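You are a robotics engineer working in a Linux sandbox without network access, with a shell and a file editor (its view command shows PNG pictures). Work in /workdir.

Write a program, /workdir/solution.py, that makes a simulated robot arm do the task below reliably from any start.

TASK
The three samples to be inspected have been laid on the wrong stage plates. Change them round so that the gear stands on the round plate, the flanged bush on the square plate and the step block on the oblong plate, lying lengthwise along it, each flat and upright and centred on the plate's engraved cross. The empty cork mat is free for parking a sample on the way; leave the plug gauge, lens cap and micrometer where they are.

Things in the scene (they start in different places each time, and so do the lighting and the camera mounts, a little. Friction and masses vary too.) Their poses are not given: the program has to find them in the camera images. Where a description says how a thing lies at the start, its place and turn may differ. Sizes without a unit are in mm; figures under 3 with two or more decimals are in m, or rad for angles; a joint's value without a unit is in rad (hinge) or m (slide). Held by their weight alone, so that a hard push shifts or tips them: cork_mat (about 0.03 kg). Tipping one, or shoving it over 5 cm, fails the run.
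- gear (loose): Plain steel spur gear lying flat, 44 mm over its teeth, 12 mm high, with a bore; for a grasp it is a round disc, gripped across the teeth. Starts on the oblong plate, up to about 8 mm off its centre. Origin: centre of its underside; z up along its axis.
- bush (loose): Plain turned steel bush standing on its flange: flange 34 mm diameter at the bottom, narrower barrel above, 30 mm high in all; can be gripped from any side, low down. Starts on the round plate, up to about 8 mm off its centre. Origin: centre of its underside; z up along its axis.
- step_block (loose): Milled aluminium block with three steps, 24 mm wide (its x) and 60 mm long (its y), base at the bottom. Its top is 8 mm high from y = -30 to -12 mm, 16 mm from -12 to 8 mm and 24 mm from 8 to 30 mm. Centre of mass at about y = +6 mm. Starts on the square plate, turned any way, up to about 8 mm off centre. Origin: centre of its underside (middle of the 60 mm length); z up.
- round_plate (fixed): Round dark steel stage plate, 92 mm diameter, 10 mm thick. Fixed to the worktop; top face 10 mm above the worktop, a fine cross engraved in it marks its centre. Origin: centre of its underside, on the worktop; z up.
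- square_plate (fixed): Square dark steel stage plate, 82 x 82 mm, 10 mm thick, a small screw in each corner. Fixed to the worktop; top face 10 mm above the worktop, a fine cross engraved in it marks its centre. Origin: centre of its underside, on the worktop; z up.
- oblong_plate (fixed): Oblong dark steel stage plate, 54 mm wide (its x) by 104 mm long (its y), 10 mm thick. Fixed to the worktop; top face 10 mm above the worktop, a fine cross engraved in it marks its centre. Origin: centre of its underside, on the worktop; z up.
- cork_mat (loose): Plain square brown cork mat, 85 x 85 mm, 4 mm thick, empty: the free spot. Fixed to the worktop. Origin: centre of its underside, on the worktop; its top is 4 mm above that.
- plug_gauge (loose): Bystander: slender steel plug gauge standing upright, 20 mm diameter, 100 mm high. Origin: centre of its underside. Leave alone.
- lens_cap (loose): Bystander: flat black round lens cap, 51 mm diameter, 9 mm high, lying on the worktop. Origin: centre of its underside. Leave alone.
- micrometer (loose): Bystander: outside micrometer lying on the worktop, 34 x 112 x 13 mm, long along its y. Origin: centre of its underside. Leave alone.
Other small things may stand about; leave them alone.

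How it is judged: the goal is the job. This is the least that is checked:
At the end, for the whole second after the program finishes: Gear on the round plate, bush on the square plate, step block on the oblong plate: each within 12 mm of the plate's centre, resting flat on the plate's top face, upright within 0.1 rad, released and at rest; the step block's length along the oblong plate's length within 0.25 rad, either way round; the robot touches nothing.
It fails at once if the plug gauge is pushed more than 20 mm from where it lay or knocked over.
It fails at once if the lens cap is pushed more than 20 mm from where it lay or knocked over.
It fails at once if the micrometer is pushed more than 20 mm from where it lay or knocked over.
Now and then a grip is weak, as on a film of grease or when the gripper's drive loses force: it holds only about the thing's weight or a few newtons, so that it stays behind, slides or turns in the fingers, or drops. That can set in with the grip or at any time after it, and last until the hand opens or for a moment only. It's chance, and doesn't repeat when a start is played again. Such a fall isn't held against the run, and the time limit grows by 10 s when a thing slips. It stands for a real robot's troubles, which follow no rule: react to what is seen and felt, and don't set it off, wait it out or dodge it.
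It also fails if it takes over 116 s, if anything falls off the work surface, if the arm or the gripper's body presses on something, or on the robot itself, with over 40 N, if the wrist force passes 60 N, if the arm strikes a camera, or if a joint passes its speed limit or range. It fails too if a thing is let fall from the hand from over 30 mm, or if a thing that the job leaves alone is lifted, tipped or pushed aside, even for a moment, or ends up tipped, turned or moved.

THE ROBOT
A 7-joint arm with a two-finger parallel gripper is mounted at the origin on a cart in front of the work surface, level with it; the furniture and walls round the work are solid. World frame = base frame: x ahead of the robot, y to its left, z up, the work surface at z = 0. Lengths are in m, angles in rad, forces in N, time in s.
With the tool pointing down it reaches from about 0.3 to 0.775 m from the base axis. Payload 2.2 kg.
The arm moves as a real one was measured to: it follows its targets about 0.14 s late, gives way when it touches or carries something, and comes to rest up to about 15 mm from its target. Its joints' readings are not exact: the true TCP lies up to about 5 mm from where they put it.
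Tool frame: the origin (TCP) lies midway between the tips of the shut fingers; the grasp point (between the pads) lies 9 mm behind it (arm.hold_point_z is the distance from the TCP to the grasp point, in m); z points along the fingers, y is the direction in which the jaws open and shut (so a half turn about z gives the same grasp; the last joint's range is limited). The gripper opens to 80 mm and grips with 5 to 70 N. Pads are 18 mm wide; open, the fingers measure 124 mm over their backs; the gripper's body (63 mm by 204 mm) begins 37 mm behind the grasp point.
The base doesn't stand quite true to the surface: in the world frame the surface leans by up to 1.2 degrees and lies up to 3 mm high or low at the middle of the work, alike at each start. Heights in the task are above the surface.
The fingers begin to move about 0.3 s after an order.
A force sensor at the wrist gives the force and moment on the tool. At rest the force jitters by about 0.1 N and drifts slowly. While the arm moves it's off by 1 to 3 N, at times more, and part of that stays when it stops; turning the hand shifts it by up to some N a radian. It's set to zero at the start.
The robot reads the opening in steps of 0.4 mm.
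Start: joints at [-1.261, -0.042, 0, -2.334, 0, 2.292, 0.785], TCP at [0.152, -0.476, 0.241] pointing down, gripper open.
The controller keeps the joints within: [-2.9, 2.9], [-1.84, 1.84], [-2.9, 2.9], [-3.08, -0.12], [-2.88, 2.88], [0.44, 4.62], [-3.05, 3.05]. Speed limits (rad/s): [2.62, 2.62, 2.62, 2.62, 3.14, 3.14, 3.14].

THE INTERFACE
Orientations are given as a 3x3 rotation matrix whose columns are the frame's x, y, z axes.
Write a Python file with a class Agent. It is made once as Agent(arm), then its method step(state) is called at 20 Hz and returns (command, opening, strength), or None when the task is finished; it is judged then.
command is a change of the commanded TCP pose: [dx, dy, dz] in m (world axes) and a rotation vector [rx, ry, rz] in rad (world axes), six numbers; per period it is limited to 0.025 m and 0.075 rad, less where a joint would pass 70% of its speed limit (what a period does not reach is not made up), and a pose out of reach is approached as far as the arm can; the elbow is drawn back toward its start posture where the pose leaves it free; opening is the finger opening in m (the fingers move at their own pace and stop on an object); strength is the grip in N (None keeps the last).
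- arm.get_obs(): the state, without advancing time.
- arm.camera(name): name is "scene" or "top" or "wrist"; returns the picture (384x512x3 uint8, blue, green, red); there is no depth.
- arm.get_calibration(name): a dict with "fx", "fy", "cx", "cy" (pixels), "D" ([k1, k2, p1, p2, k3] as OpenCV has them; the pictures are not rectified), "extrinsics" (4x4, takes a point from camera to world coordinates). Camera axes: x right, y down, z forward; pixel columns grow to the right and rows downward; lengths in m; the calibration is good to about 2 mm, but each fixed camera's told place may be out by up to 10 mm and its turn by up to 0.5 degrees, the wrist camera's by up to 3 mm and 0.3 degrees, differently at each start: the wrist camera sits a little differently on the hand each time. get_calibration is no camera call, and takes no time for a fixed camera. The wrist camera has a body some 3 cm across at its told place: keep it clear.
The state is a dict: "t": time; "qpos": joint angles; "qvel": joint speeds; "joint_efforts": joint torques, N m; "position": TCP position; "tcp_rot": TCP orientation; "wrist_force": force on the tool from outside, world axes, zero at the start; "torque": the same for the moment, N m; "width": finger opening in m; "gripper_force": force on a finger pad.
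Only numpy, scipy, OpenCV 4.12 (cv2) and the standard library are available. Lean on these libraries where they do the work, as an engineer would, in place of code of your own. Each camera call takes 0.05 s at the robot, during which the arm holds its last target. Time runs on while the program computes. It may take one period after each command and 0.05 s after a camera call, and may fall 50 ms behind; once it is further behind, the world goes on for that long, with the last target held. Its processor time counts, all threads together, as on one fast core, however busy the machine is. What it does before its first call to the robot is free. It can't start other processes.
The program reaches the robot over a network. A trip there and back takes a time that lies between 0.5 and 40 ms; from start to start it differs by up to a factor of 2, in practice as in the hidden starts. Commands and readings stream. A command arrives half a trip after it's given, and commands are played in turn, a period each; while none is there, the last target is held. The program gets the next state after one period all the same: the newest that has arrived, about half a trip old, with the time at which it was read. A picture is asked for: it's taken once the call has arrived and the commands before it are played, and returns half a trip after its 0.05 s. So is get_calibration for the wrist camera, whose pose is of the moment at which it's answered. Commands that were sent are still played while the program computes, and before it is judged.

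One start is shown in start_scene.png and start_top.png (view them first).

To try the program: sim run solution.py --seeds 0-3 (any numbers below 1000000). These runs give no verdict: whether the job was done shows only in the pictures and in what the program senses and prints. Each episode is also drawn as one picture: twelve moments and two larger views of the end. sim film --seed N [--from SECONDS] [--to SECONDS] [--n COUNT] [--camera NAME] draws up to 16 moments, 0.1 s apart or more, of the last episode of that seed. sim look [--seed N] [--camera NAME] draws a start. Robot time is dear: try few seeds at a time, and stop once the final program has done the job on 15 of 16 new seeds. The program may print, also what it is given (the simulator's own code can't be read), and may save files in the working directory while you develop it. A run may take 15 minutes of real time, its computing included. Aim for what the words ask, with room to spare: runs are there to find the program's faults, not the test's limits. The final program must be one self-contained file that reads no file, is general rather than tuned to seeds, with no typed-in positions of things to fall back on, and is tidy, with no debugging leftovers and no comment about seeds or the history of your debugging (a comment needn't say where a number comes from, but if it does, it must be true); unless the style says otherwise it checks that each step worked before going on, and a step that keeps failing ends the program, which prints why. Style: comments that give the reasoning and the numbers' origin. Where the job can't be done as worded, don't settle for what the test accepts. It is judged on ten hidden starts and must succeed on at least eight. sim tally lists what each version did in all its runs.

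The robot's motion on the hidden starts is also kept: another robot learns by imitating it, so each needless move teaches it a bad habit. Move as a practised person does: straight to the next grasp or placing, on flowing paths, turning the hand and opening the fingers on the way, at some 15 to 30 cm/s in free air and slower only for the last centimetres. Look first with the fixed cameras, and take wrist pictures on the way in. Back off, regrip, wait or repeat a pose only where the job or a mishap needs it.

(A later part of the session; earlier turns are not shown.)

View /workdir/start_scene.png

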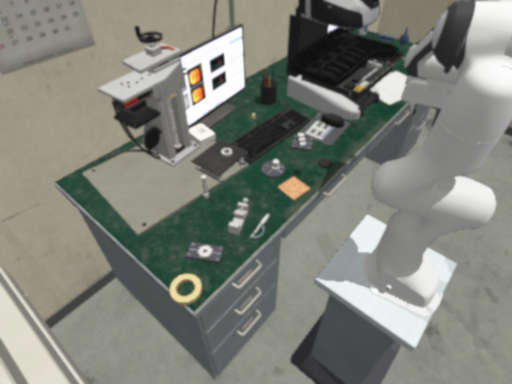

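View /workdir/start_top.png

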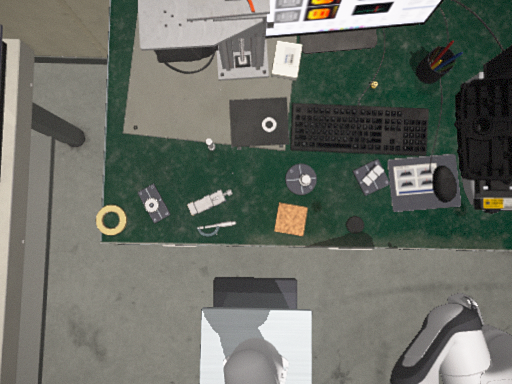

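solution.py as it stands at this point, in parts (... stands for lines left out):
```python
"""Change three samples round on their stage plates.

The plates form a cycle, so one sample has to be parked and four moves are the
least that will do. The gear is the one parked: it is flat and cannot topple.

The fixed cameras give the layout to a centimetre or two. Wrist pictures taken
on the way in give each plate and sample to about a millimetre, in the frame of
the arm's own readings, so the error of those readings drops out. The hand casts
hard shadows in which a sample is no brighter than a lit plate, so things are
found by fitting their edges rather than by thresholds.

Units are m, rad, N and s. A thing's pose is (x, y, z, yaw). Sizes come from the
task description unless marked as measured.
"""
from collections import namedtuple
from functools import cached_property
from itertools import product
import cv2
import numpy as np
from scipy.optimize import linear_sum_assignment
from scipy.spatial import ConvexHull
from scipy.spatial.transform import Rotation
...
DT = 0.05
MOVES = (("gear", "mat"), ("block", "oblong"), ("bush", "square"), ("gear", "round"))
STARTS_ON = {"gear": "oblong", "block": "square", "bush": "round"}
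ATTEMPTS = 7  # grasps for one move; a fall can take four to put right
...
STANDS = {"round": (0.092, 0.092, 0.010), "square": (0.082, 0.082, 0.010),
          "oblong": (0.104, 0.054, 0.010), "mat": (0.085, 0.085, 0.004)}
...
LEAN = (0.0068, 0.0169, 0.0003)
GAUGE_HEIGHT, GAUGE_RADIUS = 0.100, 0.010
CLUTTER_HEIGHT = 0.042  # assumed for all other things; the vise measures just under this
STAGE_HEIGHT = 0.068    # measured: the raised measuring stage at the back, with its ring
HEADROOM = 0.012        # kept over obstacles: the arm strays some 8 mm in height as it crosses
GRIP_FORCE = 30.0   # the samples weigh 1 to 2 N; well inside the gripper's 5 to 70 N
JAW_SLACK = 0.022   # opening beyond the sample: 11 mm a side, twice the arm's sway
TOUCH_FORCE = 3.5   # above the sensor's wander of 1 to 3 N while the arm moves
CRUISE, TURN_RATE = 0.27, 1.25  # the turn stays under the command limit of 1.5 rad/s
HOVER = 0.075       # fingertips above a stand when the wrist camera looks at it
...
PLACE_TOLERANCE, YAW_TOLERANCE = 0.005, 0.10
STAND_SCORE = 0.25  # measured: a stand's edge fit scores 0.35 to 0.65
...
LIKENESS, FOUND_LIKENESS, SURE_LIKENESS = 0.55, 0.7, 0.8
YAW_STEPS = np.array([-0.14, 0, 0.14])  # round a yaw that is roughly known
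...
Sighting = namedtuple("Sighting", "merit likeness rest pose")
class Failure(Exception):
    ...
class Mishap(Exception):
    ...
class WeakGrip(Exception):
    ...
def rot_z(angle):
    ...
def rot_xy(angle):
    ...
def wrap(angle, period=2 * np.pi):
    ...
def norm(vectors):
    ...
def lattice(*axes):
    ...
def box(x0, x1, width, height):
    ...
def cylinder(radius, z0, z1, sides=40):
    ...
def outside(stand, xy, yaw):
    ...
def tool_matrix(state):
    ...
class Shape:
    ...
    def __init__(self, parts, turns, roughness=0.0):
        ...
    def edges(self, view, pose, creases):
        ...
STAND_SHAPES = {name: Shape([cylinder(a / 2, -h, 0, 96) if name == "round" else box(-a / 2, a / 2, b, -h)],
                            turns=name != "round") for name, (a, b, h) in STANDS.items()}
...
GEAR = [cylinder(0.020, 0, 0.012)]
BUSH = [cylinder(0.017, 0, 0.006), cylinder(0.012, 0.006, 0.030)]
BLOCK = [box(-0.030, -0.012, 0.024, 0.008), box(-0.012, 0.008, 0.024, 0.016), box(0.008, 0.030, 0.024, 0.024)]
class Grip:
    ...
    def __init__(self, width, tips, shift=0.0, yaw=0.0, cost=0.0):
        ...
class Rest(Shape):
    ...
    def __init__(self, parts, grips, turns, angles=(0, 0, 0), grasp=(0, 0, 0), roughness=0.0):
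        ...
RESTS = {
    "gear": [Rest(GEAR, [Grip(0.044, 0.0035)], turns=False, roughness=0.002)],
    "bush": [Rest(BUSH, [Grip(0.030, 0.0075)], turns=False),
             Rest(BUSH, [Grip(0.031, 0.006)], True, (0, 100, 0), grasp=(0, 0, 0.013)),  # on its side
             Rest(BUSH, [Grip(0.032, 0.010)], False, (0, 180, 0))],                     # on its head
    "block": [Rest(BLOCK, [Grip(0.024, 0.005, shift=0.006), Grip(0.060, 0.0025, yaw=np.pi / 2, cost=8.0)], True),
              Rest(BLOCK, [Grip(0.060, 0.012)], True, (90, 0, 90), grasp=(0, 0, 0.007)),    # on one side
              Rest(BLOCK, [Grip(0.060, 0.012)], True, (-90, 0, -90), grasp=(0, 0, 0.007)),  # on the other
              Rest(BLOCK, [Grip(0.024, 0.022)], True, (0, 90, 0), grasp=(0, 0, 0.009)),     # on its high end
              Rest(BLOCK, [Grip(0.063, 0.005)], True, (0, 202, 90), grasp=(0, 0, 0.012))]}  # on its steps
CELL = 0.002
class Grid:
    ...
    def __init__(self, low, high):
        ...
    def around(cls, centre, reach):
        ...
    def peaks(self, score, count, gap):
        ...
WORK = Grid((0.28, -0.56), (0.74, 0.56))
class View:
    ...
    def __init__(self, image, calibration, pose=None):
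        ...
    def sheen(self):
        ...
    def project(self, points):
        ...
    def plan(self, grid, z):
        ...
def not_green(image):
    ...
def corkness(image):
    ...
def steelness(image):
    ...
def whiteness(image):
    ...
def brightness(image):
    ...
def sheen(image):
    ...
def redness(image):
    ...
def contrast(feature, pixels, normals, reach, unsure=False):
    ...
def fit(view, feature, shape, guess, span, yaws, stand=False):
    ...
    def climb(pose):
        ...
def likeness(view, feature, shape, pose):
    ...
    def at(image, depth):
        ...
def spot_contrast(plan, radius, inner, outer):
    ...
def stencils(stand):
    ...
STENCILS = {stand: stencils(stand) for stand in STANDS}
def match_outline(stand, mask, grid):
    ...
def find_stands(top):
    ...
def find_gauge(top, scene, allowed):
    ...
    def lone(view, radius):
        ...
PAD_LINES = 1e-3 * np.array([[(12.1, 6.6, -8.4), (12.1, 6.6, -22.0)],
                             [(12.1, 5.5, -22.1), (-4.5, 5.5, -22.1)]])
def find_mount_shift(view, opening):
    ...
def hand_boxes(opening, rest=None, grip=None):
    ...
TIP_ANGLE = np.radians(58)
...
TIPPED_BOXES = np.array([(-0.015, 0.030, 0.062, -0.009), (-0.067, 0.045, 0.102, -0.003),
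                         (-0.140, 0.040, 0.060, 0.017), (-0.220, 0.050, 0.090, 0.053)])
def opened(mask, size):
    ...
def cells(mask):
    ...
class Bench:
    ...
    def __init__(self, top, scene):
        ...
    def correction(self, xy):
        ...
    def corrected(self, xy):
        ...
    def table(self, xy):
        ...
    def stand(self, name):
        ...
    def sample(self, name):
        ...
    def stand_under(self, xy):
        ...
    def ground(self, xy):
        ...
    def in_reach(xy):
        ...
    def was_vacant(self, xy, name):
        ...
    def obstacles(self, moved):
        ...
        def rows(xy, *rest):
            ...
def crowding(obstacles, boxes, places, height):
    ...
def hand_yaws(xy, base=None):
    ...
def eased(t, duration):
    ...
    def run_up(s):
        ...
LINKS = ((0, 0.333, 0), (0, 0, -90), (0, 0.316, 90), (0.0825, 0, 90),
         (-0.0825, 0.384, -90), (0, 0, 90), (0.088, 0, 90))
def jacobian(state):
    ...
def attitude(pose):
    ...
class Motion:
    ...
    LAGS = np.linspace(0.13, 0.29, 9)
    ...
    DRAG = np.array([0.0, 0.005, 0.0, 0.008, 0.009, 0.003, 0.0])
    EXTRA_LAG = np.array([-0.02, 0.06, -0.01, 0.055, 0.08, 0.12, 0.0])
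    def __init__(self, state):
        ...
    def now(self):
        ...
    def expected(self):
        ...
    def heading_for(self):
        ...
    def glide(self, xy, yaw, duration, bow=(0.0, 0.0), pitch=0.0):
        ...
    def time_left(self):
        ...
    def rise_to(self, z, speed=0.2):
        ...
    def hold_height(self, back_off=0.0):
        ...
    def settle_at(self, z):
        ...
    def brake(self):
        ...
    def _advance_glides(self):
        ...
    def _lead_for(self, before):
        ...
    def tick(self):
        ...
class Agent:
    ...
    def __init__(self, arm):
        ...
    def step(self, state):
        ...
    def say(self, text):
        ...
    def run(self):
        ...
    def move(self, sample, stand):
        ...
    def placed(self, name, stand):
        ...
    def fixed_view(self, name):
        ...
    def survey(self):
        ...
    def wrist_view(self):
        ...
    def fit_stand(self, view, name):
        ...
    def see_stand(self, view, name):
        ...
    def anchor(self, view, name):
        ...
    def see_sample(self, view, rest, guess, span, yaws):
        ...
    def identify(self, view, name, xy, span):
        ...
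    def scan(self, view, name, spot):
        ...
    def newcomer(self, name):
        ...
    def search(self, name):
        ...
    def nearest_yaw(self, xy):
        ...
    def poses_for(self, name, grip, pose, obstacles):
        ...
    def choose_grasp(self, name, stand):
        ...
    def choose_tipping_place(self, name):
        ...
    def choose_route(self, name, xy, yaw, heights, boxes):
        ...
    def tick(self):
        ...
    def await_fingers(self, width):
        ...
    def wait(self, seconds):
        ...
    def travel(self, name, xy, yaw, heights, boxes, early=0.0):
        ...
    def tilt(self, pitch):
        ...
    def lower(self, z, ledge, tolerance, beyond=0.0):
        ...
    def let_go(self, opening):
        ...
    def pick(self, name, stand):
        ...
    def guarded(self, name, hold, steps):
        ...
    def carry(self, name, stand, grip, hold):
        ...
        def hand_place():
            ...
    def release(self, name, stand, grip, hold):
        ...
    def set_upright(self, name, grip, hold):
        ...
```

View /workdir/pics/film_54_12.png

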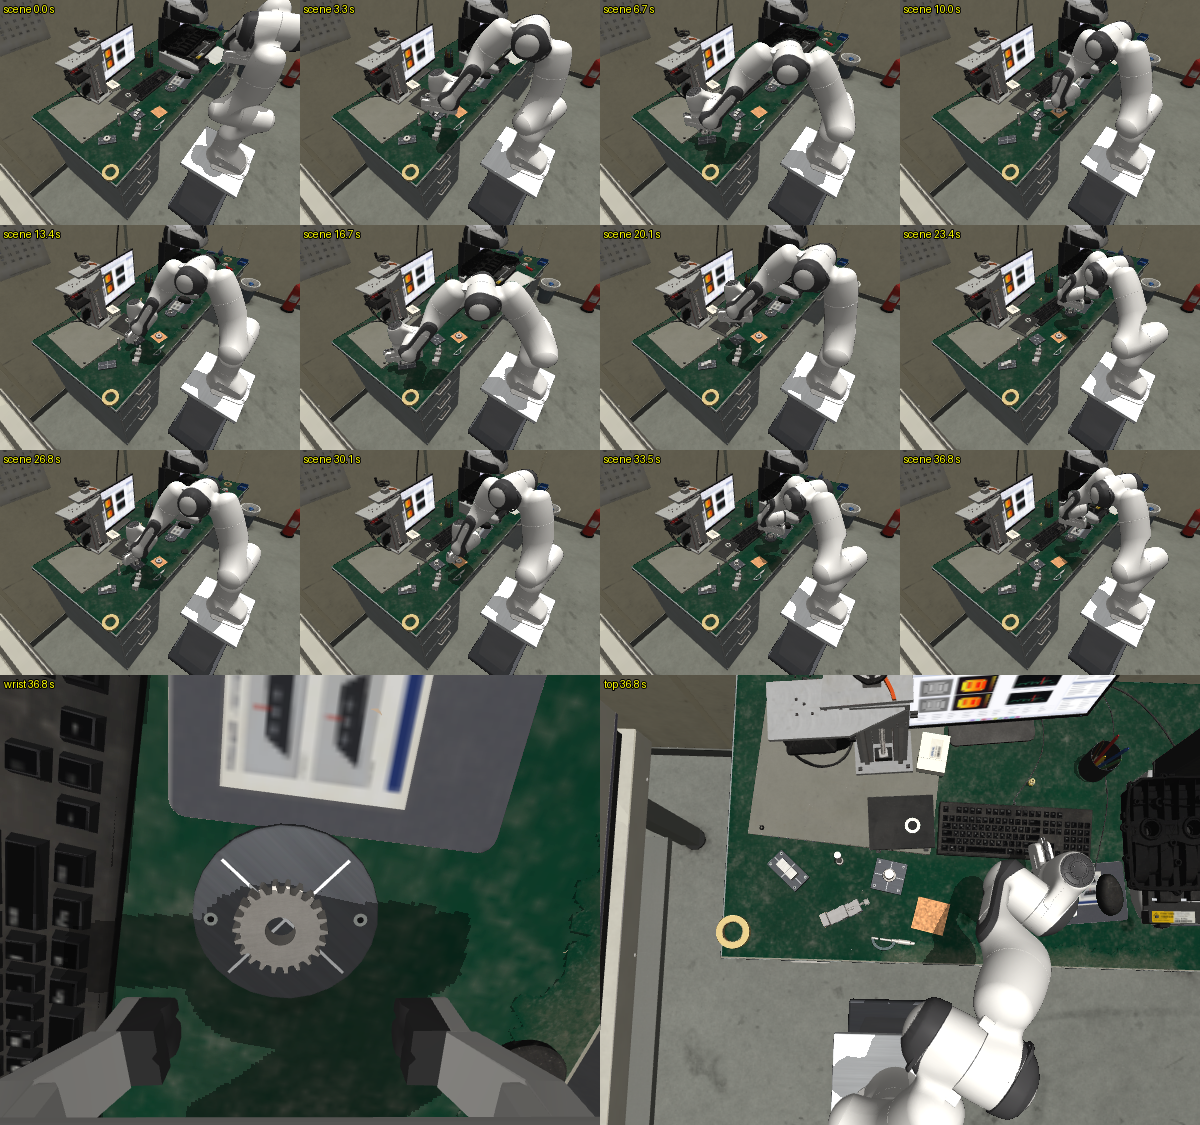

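```bash
cd /workdir && cat > t18.py <<'EOF'
import pickle,sys,glob
from solution import *
tiles=[]
for f in sys.argv[1:]:
    LOG,PICS,FITS,*_=pickle.load(open(glob.glob(f'data/run_*{f}.pkl')[0],'rb'))
    row=[]
    for k,(i,nm,g,(sc,p)) in enumerate(FITS):
        if nm!='gear0' or i<0: continue
        t,im,cal,pose=PICS[i]; v=View(im,cal,pose)
        c=v.project(p[:3]+(0,0,.006)); S=3;R=70
        M=np.array([[S,0,S*(R-c[0])],[0,S,S*(R-c[1])]]); o=cv2.warpAffine(im,M,(2*R*S,2*R*S),flags=cv2.INTER_CUBIC)
        o=(255*(o/255.)**.6).astype(np.uint8)
        pts,n,w=RESTS['gear'][0].edges(v,p,True)
        for q in list(v.project(pts+p[:3]))+[v.project(p[:3]+(0,0,.012))]: cv2.circle(o,tuple((M@np.r_[q,1]).round().astype(int)),2,(0,0,255),-1)
        row.append(o)
    tiles.append(np.hstack(row[:4]))
cv2.imwrite('m0.png',np.vstack(tiles))
EOF
python3 t18.py 6700 3732
```

View /workdir/m0.png

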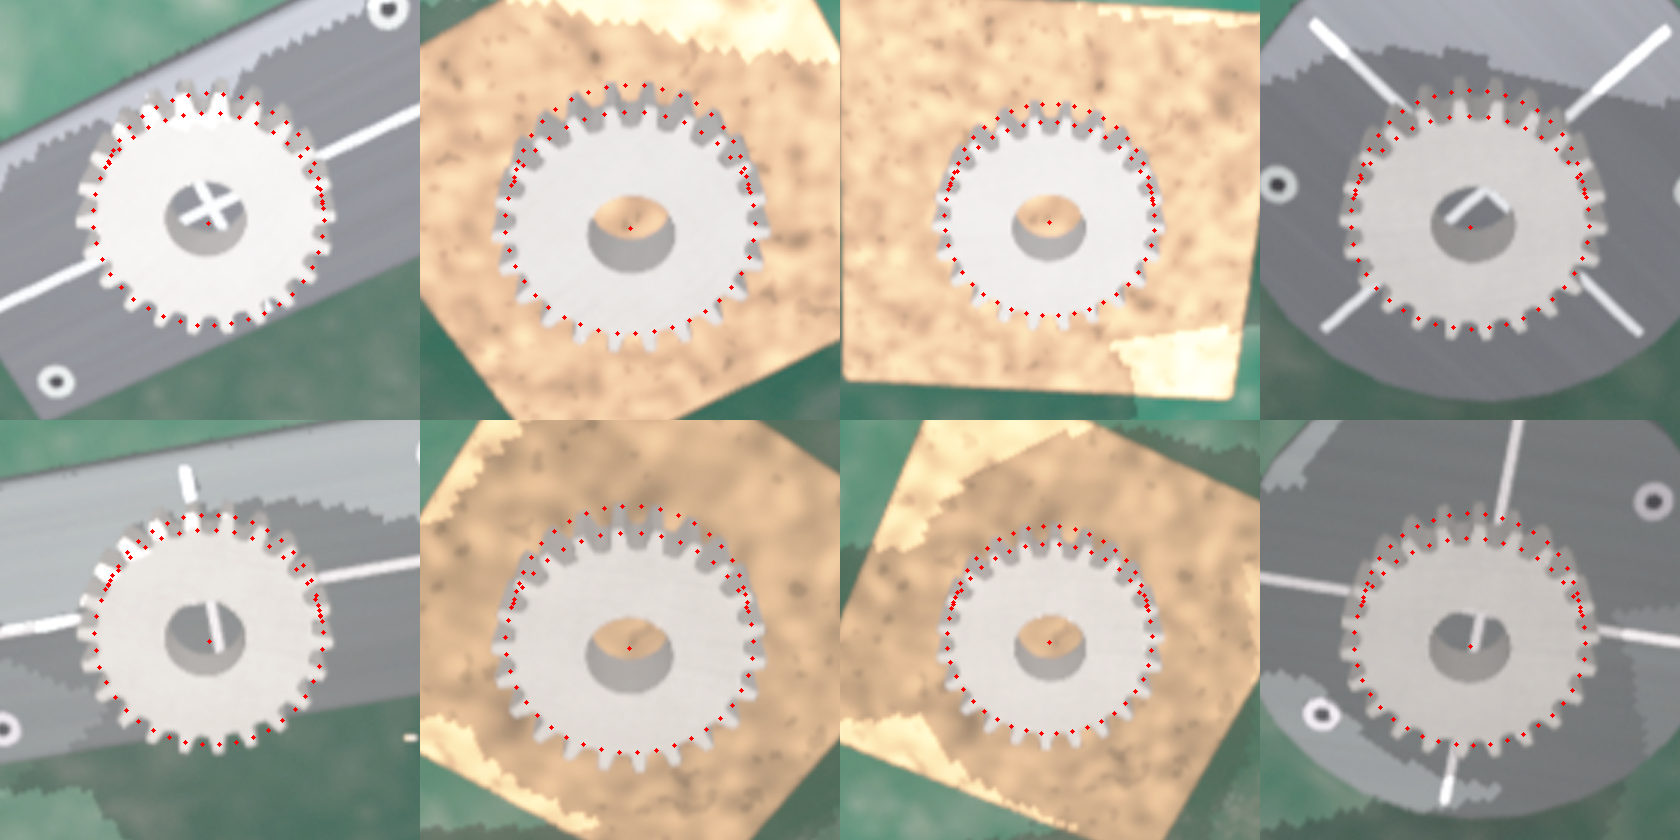

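```bash
cd /workdir && cat > ed10.py <<'EOF'
exec(open('edlib.py').read())
rep('''on the way in give each plate and sample to about a millimetre, in the frame of
the arm's own readings, so the error of those readings drops out. The hand casts
''','''on the way in give each plate and sample to a millimetre or two, in the frame of
the arm's own readings, so the error of those readings drops out. The hand casts
''')
save()
EOF
python3 ed10.py; python3 -m pyflakes solution.py 2>&1 | head; awk 'length>115{print FILENAME": "FNR": "length}' solution.py; grep -n -i "seed\|debug\|todo\|pickle\|open(" solution.py
python3 - <<'EOF'
import ast,re
s=open('solution.py').read(); t=ast.parse(s)
names=[n.name for n in ast.walk(t) if isinstance(n,(ast.FunctionDef,ast.ClassDef))]+[x.id for n in t.body if isinstance(n,ast.Assign) for tg in n.targets for x in ast.walk(tg) if isinstance(x,ast.Name)]
print([n for n in set(names) if len(re.findall(r'\b'+n+r'\b',s))<2])
EOF
sim run solution.py --seeds 100-103
```

```text
['Agent']
seed 100: ran (33.51 s, 0.48 s of it while the program computed)
  peaks (forces smoothed over 0.04 s; joint_speed as a share of its limit): {'wrist_N': 9.01, 'joint_speed': 0.44}
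  printed:
      8.3 s  gear is 4.7 mm from the centre of the mat stand
     15.9 s  block is 2.5 mm from the centre of the oblong stand, 0.004 rad askew
     24.2 s  bush is 2.5 mm from the centre of the square stand
     31.7 s  gear is 1.6 mm from the centre of the round stand
     32.2 s  done: all three samples checked on their plates
seed 101: ran (37.63 s, 0.24 s of it while the program computed)
  peaks (forces smoothed over 0.04 s; joint_speed as a share of its limit): {'wrist_N': 11.67, 'joint_speed': 0.39}
  printed:
      4.9 s  gear: the grip went weak on lifting, so it was put back
     11.8 s  gear is 4.0 mm from the centre of the mat stand
     21.1 s  block is 1.3 mm from the centre of the oblong stand, 0.004 rad askew
     29.0 s  bush is 2.1 mm from the centre of the square stand
     35.8 s  gear is 2.0 mm from the centre of the round stand
     36.3 s  done: all three samples checked on their plates
seed 102: ran (37.14 s, 0.5 s of it while the program computed)
  peaks (forces smoothed over 0.04 s; joint_speed as a share of its limit): {'wrist_N': 8.95, 'joint_speed': 0.29}
  printed:
      9.3 s  gear is 1.7 mm from the centre of the mat stand
     14.4 s  block: the grip went weak on lifting, so it was put back
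     21.1 s  block is 2.8 mm from the centre of the oblong stand, 0.000 rad askew
     27.3 s  bush is 1.5 mm from the centre of the square stand
     35.3 s  gear is 2.2 mm from the centre of the round stand
     35.8 s  done: all three samples checked on their plates
seed 103: ran (33.68 s, 0.25 s of it while the program computed)
  peaks (forces smoothed over 0.04 s; joint_speed as a share of its limit): {'wrist_N': 10.56, 'joint_speed': 0.24}
  printed:
      9.6 s  gear is 2.6 mm from the centre of the mat stand
     17.0 s  block is 2.4 mm from the centre of the oblong stand, 0.015 rad askew
     23.6 s  bush is 1.8 mm from the centre of the square stand
     31.9 s  gear is 2.1 mm from the centre of the round stand
     32.4 s  done: all three samples checked on their plates
seed 100 drawn, picture: /workdir/pics/film_59_100.png
seed 101 drawn, picture: /workdir/pics/film_59_101.png
seed 102 drawn, picture: /workdir/pics/film_59_102.png
seed 103 drawn, picture: /workdir/pics/film_59_103.png
4 run
```

```bash
cd /workdir && cat > ends.py <<'EOF'
import sys,glob,cv2,numpy as np
ims=[cv2.imread(sorted(glob.glob(f'pics/film_*_{s}.png'),key=lambda p:int(p.split('_')[1]))[-1])[675:] for s in sys.argv[1:]]
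cv2.imwrite('m0.png',np.vstack(ims))
EOF
python3 ends.py 100 101 102 103; sim tally | tail -3
```

View /workdir/m0.png

```text
version 11, drop.py: 4 runs, on seeds 14-17; peak wrist force 29 N, highest fall 47 mm, largest shift of a thing to be left alone 4 mm
version 12, dbg.py: 2 runs, on seeds 4,12; peak wrist force 14 N, highest fall 0 mm, largest shift of a thing to be left alone 4 mm
version 13, solution.py as it stands: 4 runs, on seeds 100-103; peak wrist force 12 N, highest fall 0 mm, largest shift of a thing to be left alone 4 mm
```

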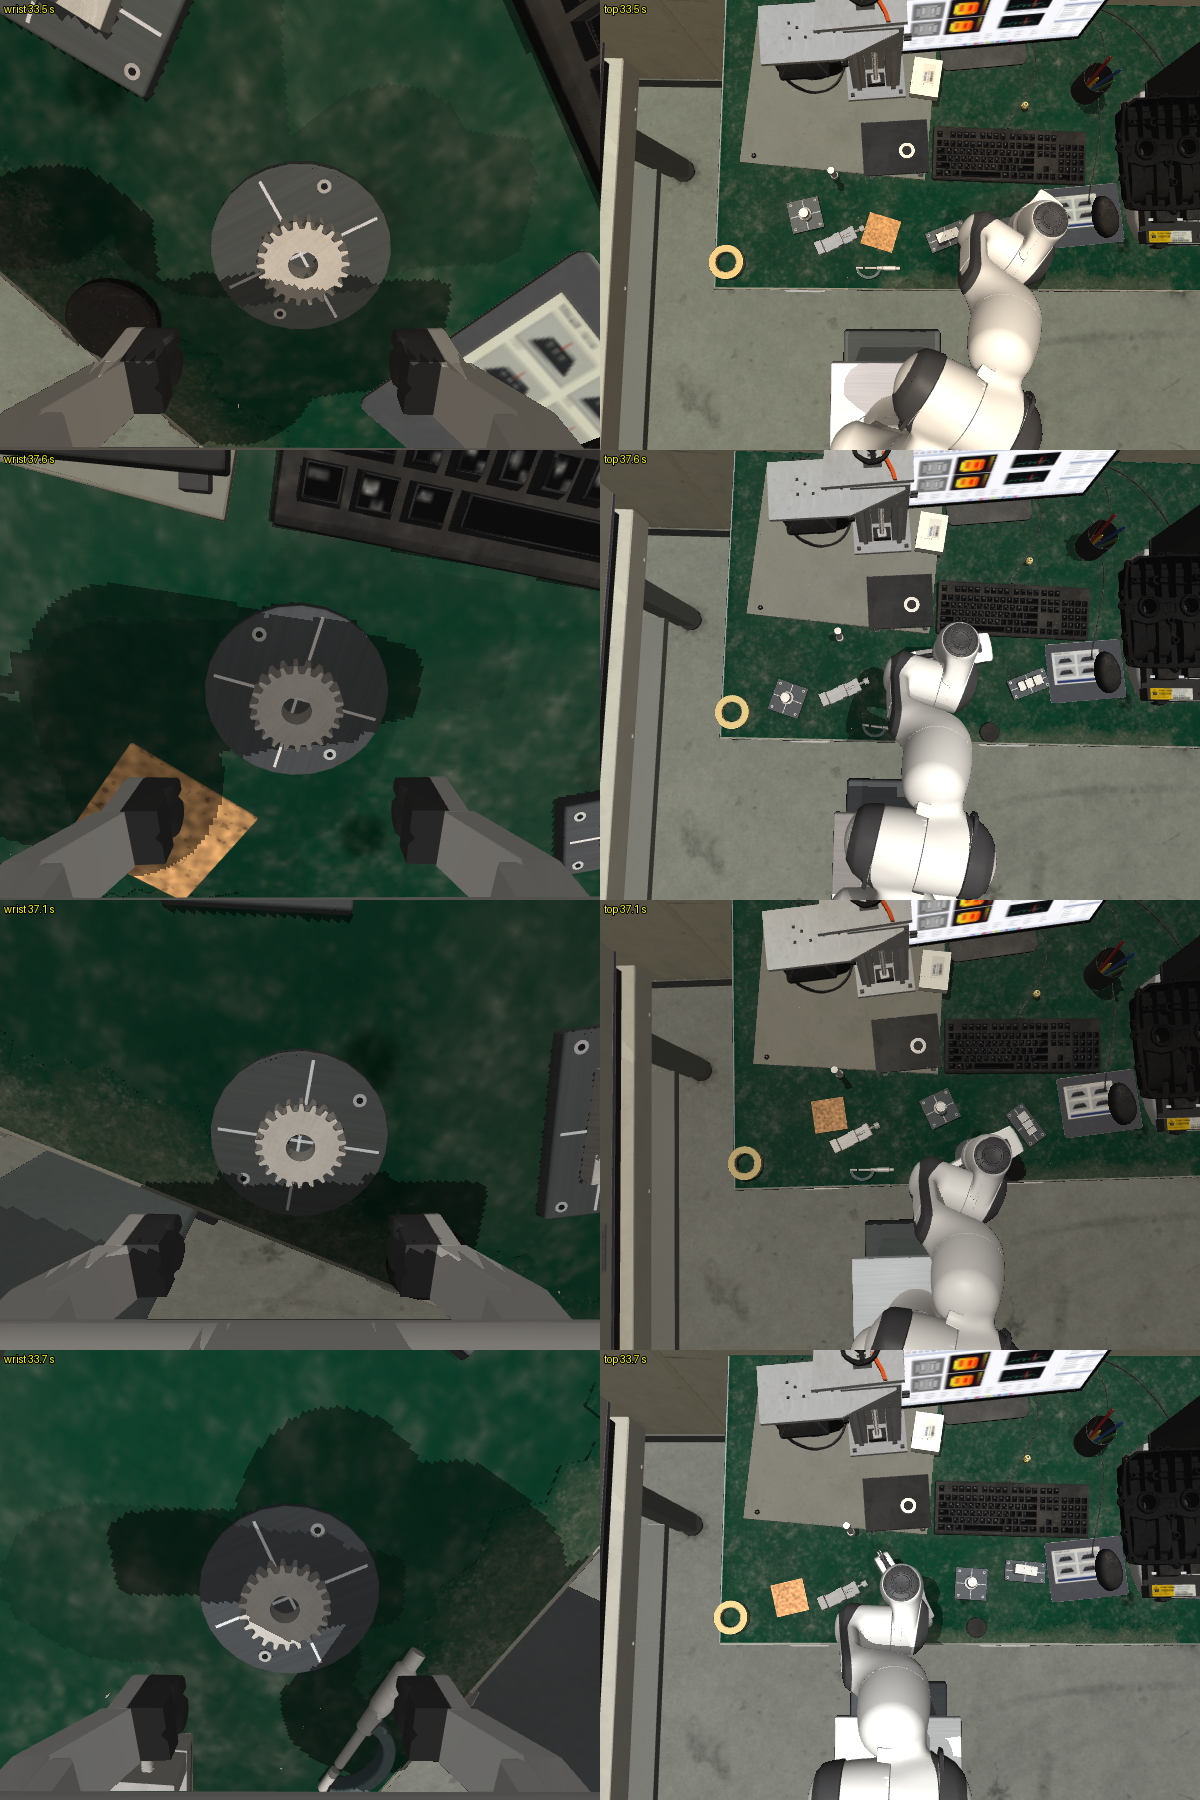

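```bash
cd /workdir && sim run solution.py --seeds 104-107; python3 ends.py 104 105 106 107; sim tally | tail -1
```

View /workdir/m0.png

```text
seed 104: ran (40.14 s, 0.27 s of it while the program computed)
  peaks (forces smoothed over 0.04 s; joint_speed as a share of its limit): {'wrist_N': 13.92, 'joint_speed': 0.56}
  printed:
     10.7 s  gear is 1.8 mm from the centre of the mat stand
     21.3 s  block is 1.1 mm from the centre of the oblong stand, 0.012 rad askew
     29.8 s  bush is 1.8 mm from the centre of the square stand
     38.3 s  gear is 2.1 mm from the centre of the round stand
     38.8 s  done: all three samples checked on their plates
seed 105: ran (34.03 s, 0.23 s of it while the program computed)
  peaks (forces smoothed over 0.04 s; joint_speed as a share of its limit): {'wrist_N': 10.01, 'joint_speed': 0.46}
  printed:
      8.6 s  gear is 4.2 mm from the centre of the mat stand
     15.4 s  block is 1.6 mm from the centre of the oblong stand, 0.010 rad askew
     24.3 s  bush is 1.6 mm from the centre of the square stand
     32.2 s  gear is 0.7 mm from the centre of the round stand
     32.7 s  done: all three samples checked on their plates
seed 106: ran (35.95 s, 0.26 s of it while the program computed)
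  peaks (forces smoothed over 0.04 s; joint_speed as a share of its limit): {'wrist_N': 11.76, 'joint_speed': 0.44}
  printed:
     11.1 s  gear is 2.8 mm from the centre of the mat stand
     18.4 s  block is 1.3 mm from the centre of the oblong stand, 0.004 rad askew
     27.2 s  bush is 1.7 mm from the centre of the square stand
     34.1 s  gear is 2.6 mm from the centre of the round stand
     34.6 s  done: all three samples checked on their plates
seed 107: ran (35.08 s, 0.26 s of it while the program computed)
  peaks (forces smoothed over 0.04 s; joint_speed as a share of its limit): {'wrist_N': 9.32, 'joint_speed': 0.25}
  printed:
      8.7 s  gear is 3.1 mm from the centre of the mat stand
     15.8 s  block is 1.4 mm from the centre of the oblong stand, 0.015 rad askew
     25.2 s  bush is 1.7 mm from the centre of the square stand
     33.3 s  gear is 0.6 mm from the centre of the round stand
     33.8 s  done: all three samples checked on their plates
seed 104 drawn, picture: /workdir/pics/film_63_104.png
seed 105 drawn, picture: /workdir/pics/film_63_105.png
seed 106 drawn, picture: /workdir/pics/film_63_106.png
seed 107 drawn, picture: /workdir/pics/film_63_107.png
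4 run
version 13, solution.py as it stands: 8 runs, on seeds 100-107; peak wrist force 14 N, highest fall 0 mm, largest shift of a thing to be left alone 4 mm
```

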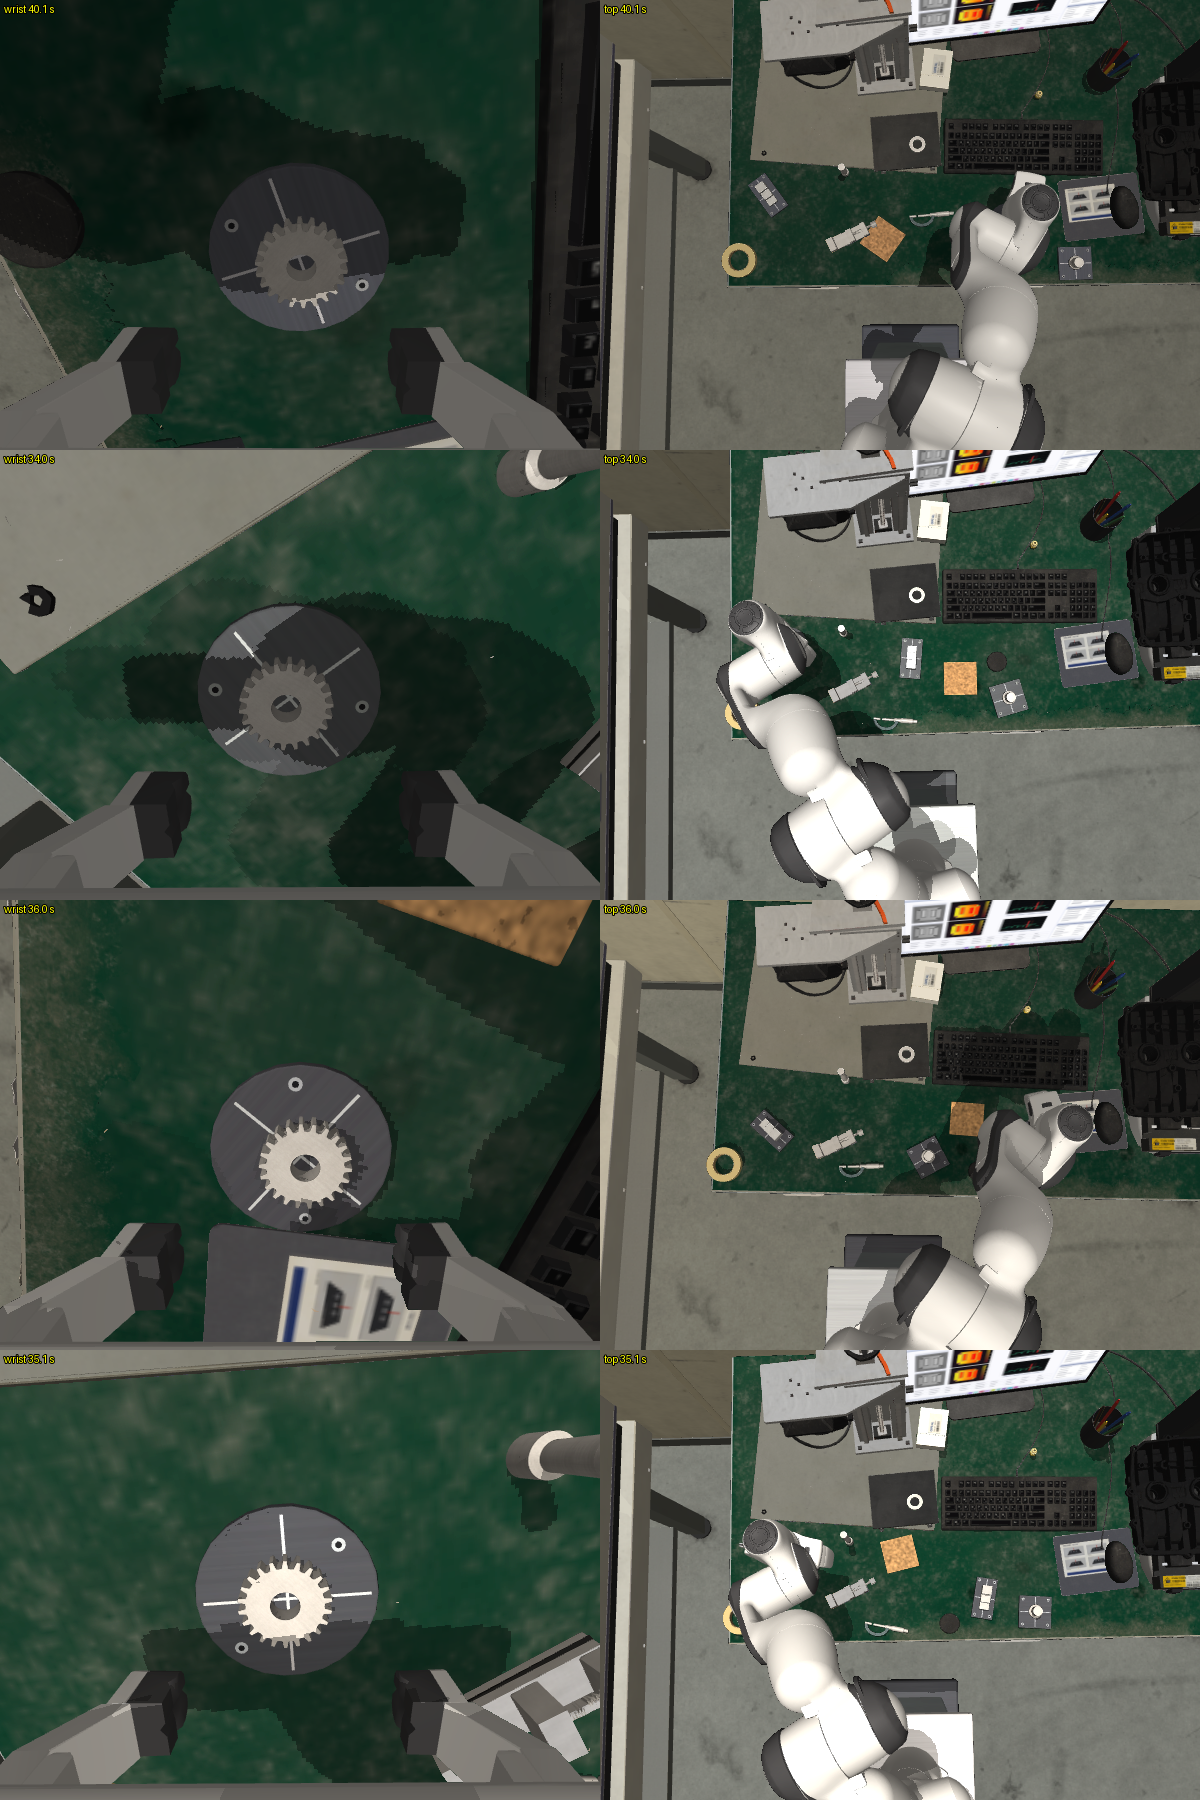

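```bash
cd /workdir && sim run solution.py --seeds 108-111; python3 ends.py 108 109 110 111; sim tally | tail -1
```

View /workdir/m0.png

```text
seed 108: ran (34.46 s, 0.25 s of it while the program computed)
  peaks (forces smoothed over 0.04 s; joint_speed as a share of its limit): {'wrist_N': 10.31, 'joint_speed': 0.26}
  printed:
      9.4 s  gear is 2.2 mm from the centre of the mat stand
     16.0 s  block is 1.9 mm from the centre of the oblong stand, 0.016 rad askew
     23.9 s  bush is 2.2 mm from the centre of the square stand
     32.6 s  gear is 0.8 mm from the centre of the round stand
     33.1 s  done: all three samples checked on their plates
seed 109: ran (40.16 s, 0.25 s of it while the program computed)
  peaks (forces smoothed over 0.04 s; joint_speed as a share of its limit): {'wrist_N': 9.45, 'joint_speed': 0.39}
  printed:
      6.8 s  gear: the grip went weak on lifting, so it was put back
     14.2 s  gear is 2.0 mm from the centre of the mat stand
     23.6 s  block is 2.8 mm from the centre of the oblong stand, 0.006 rad askew
     31.1 s  bush is 2.2 mm from the centre of the square stand
     38.3 s  gear is 3.3 mm from the centre of the round stand
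     38.8 s  done: all three samples checked on their plates
seed 110: ran (41.4 s, 0.24 s of it while the program computed)
  peaks (forces smoothed over 0.04 s; joint_speed as a share of its limit): {'wrist_N': 50.43, 'joint_speed': 0.44}
  printed:
      8.0 s  gear: it is not standing where it was set down
      9.0 s  gear found again, upright
     12.8 s  gear: it slipped out of the fingers
     14.2 s  gear found again, upright
     14.2 s  gear is 38.9 mm from the centre of the mat stand
     18.3 s  gear: it slipped out of the fingers
     19.7 s  gear found again, upright
     19.7 s  gear is 38.7 mm from the centre of the mat stand
     24.3 s  gear: it slipped out of the fingers
     25.7 s  gear found again, upright
     25.7 s  gear is 38.6 mm from the centre of the mat stand
     30.0 s  gear: it slipped out of the fingers
     31.4 s  gear found again, upright
     31.4 s  gear is 39.8 mm from the centre of the mat stand
     37.3 s  gear: it is not standing where it was set down
     38.2 s  gear found again, upright
     38.2 s  gear is 40.3 mm from the centre of the mat stand
     39.6 s  gear: the fingers met something on the way down
     40.1 s  giving up: the gear did not get onto the mat stand in 7 attempts
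seed 111: ran (36.24 s, 0.24 s of it while the program computed)
  peaks (forces smoothed over 0.04 s; joint_speed as a share of its limit): {'wrist_N': 10.54, 'joint_speed': 0.34}
  printed:
     10.3 s  gear is 2.8 mm from the centre of the mat stand
     19.4 s  block is 3.5 mm from the centre of the oblong stand, 0.011 rad askew
     27.0 s  bush is 2.5 mm from the centre of the square stand
     34.4 s  gear is 3.5 mm from the centre of the round stand
     34.9 s  done: all three samples checked on their plates
seed 108 drawn, picture: /workdir/pics/film_67_108.png
seed 109 drawn, picture: /workdir/pics/film_67_109.png
seed 110 drawn, picture: /workdir/pics/film_67_110.png
seed 111 drawn, picture: /workdir/pics/film_67_111.png
4 run
version 13, solution.py as it stands: 12 runs, on seeds 100-111; peak wrist force 50 N, highest fall 2 mm, largest shift of a thing to be left alone 4 mm
```

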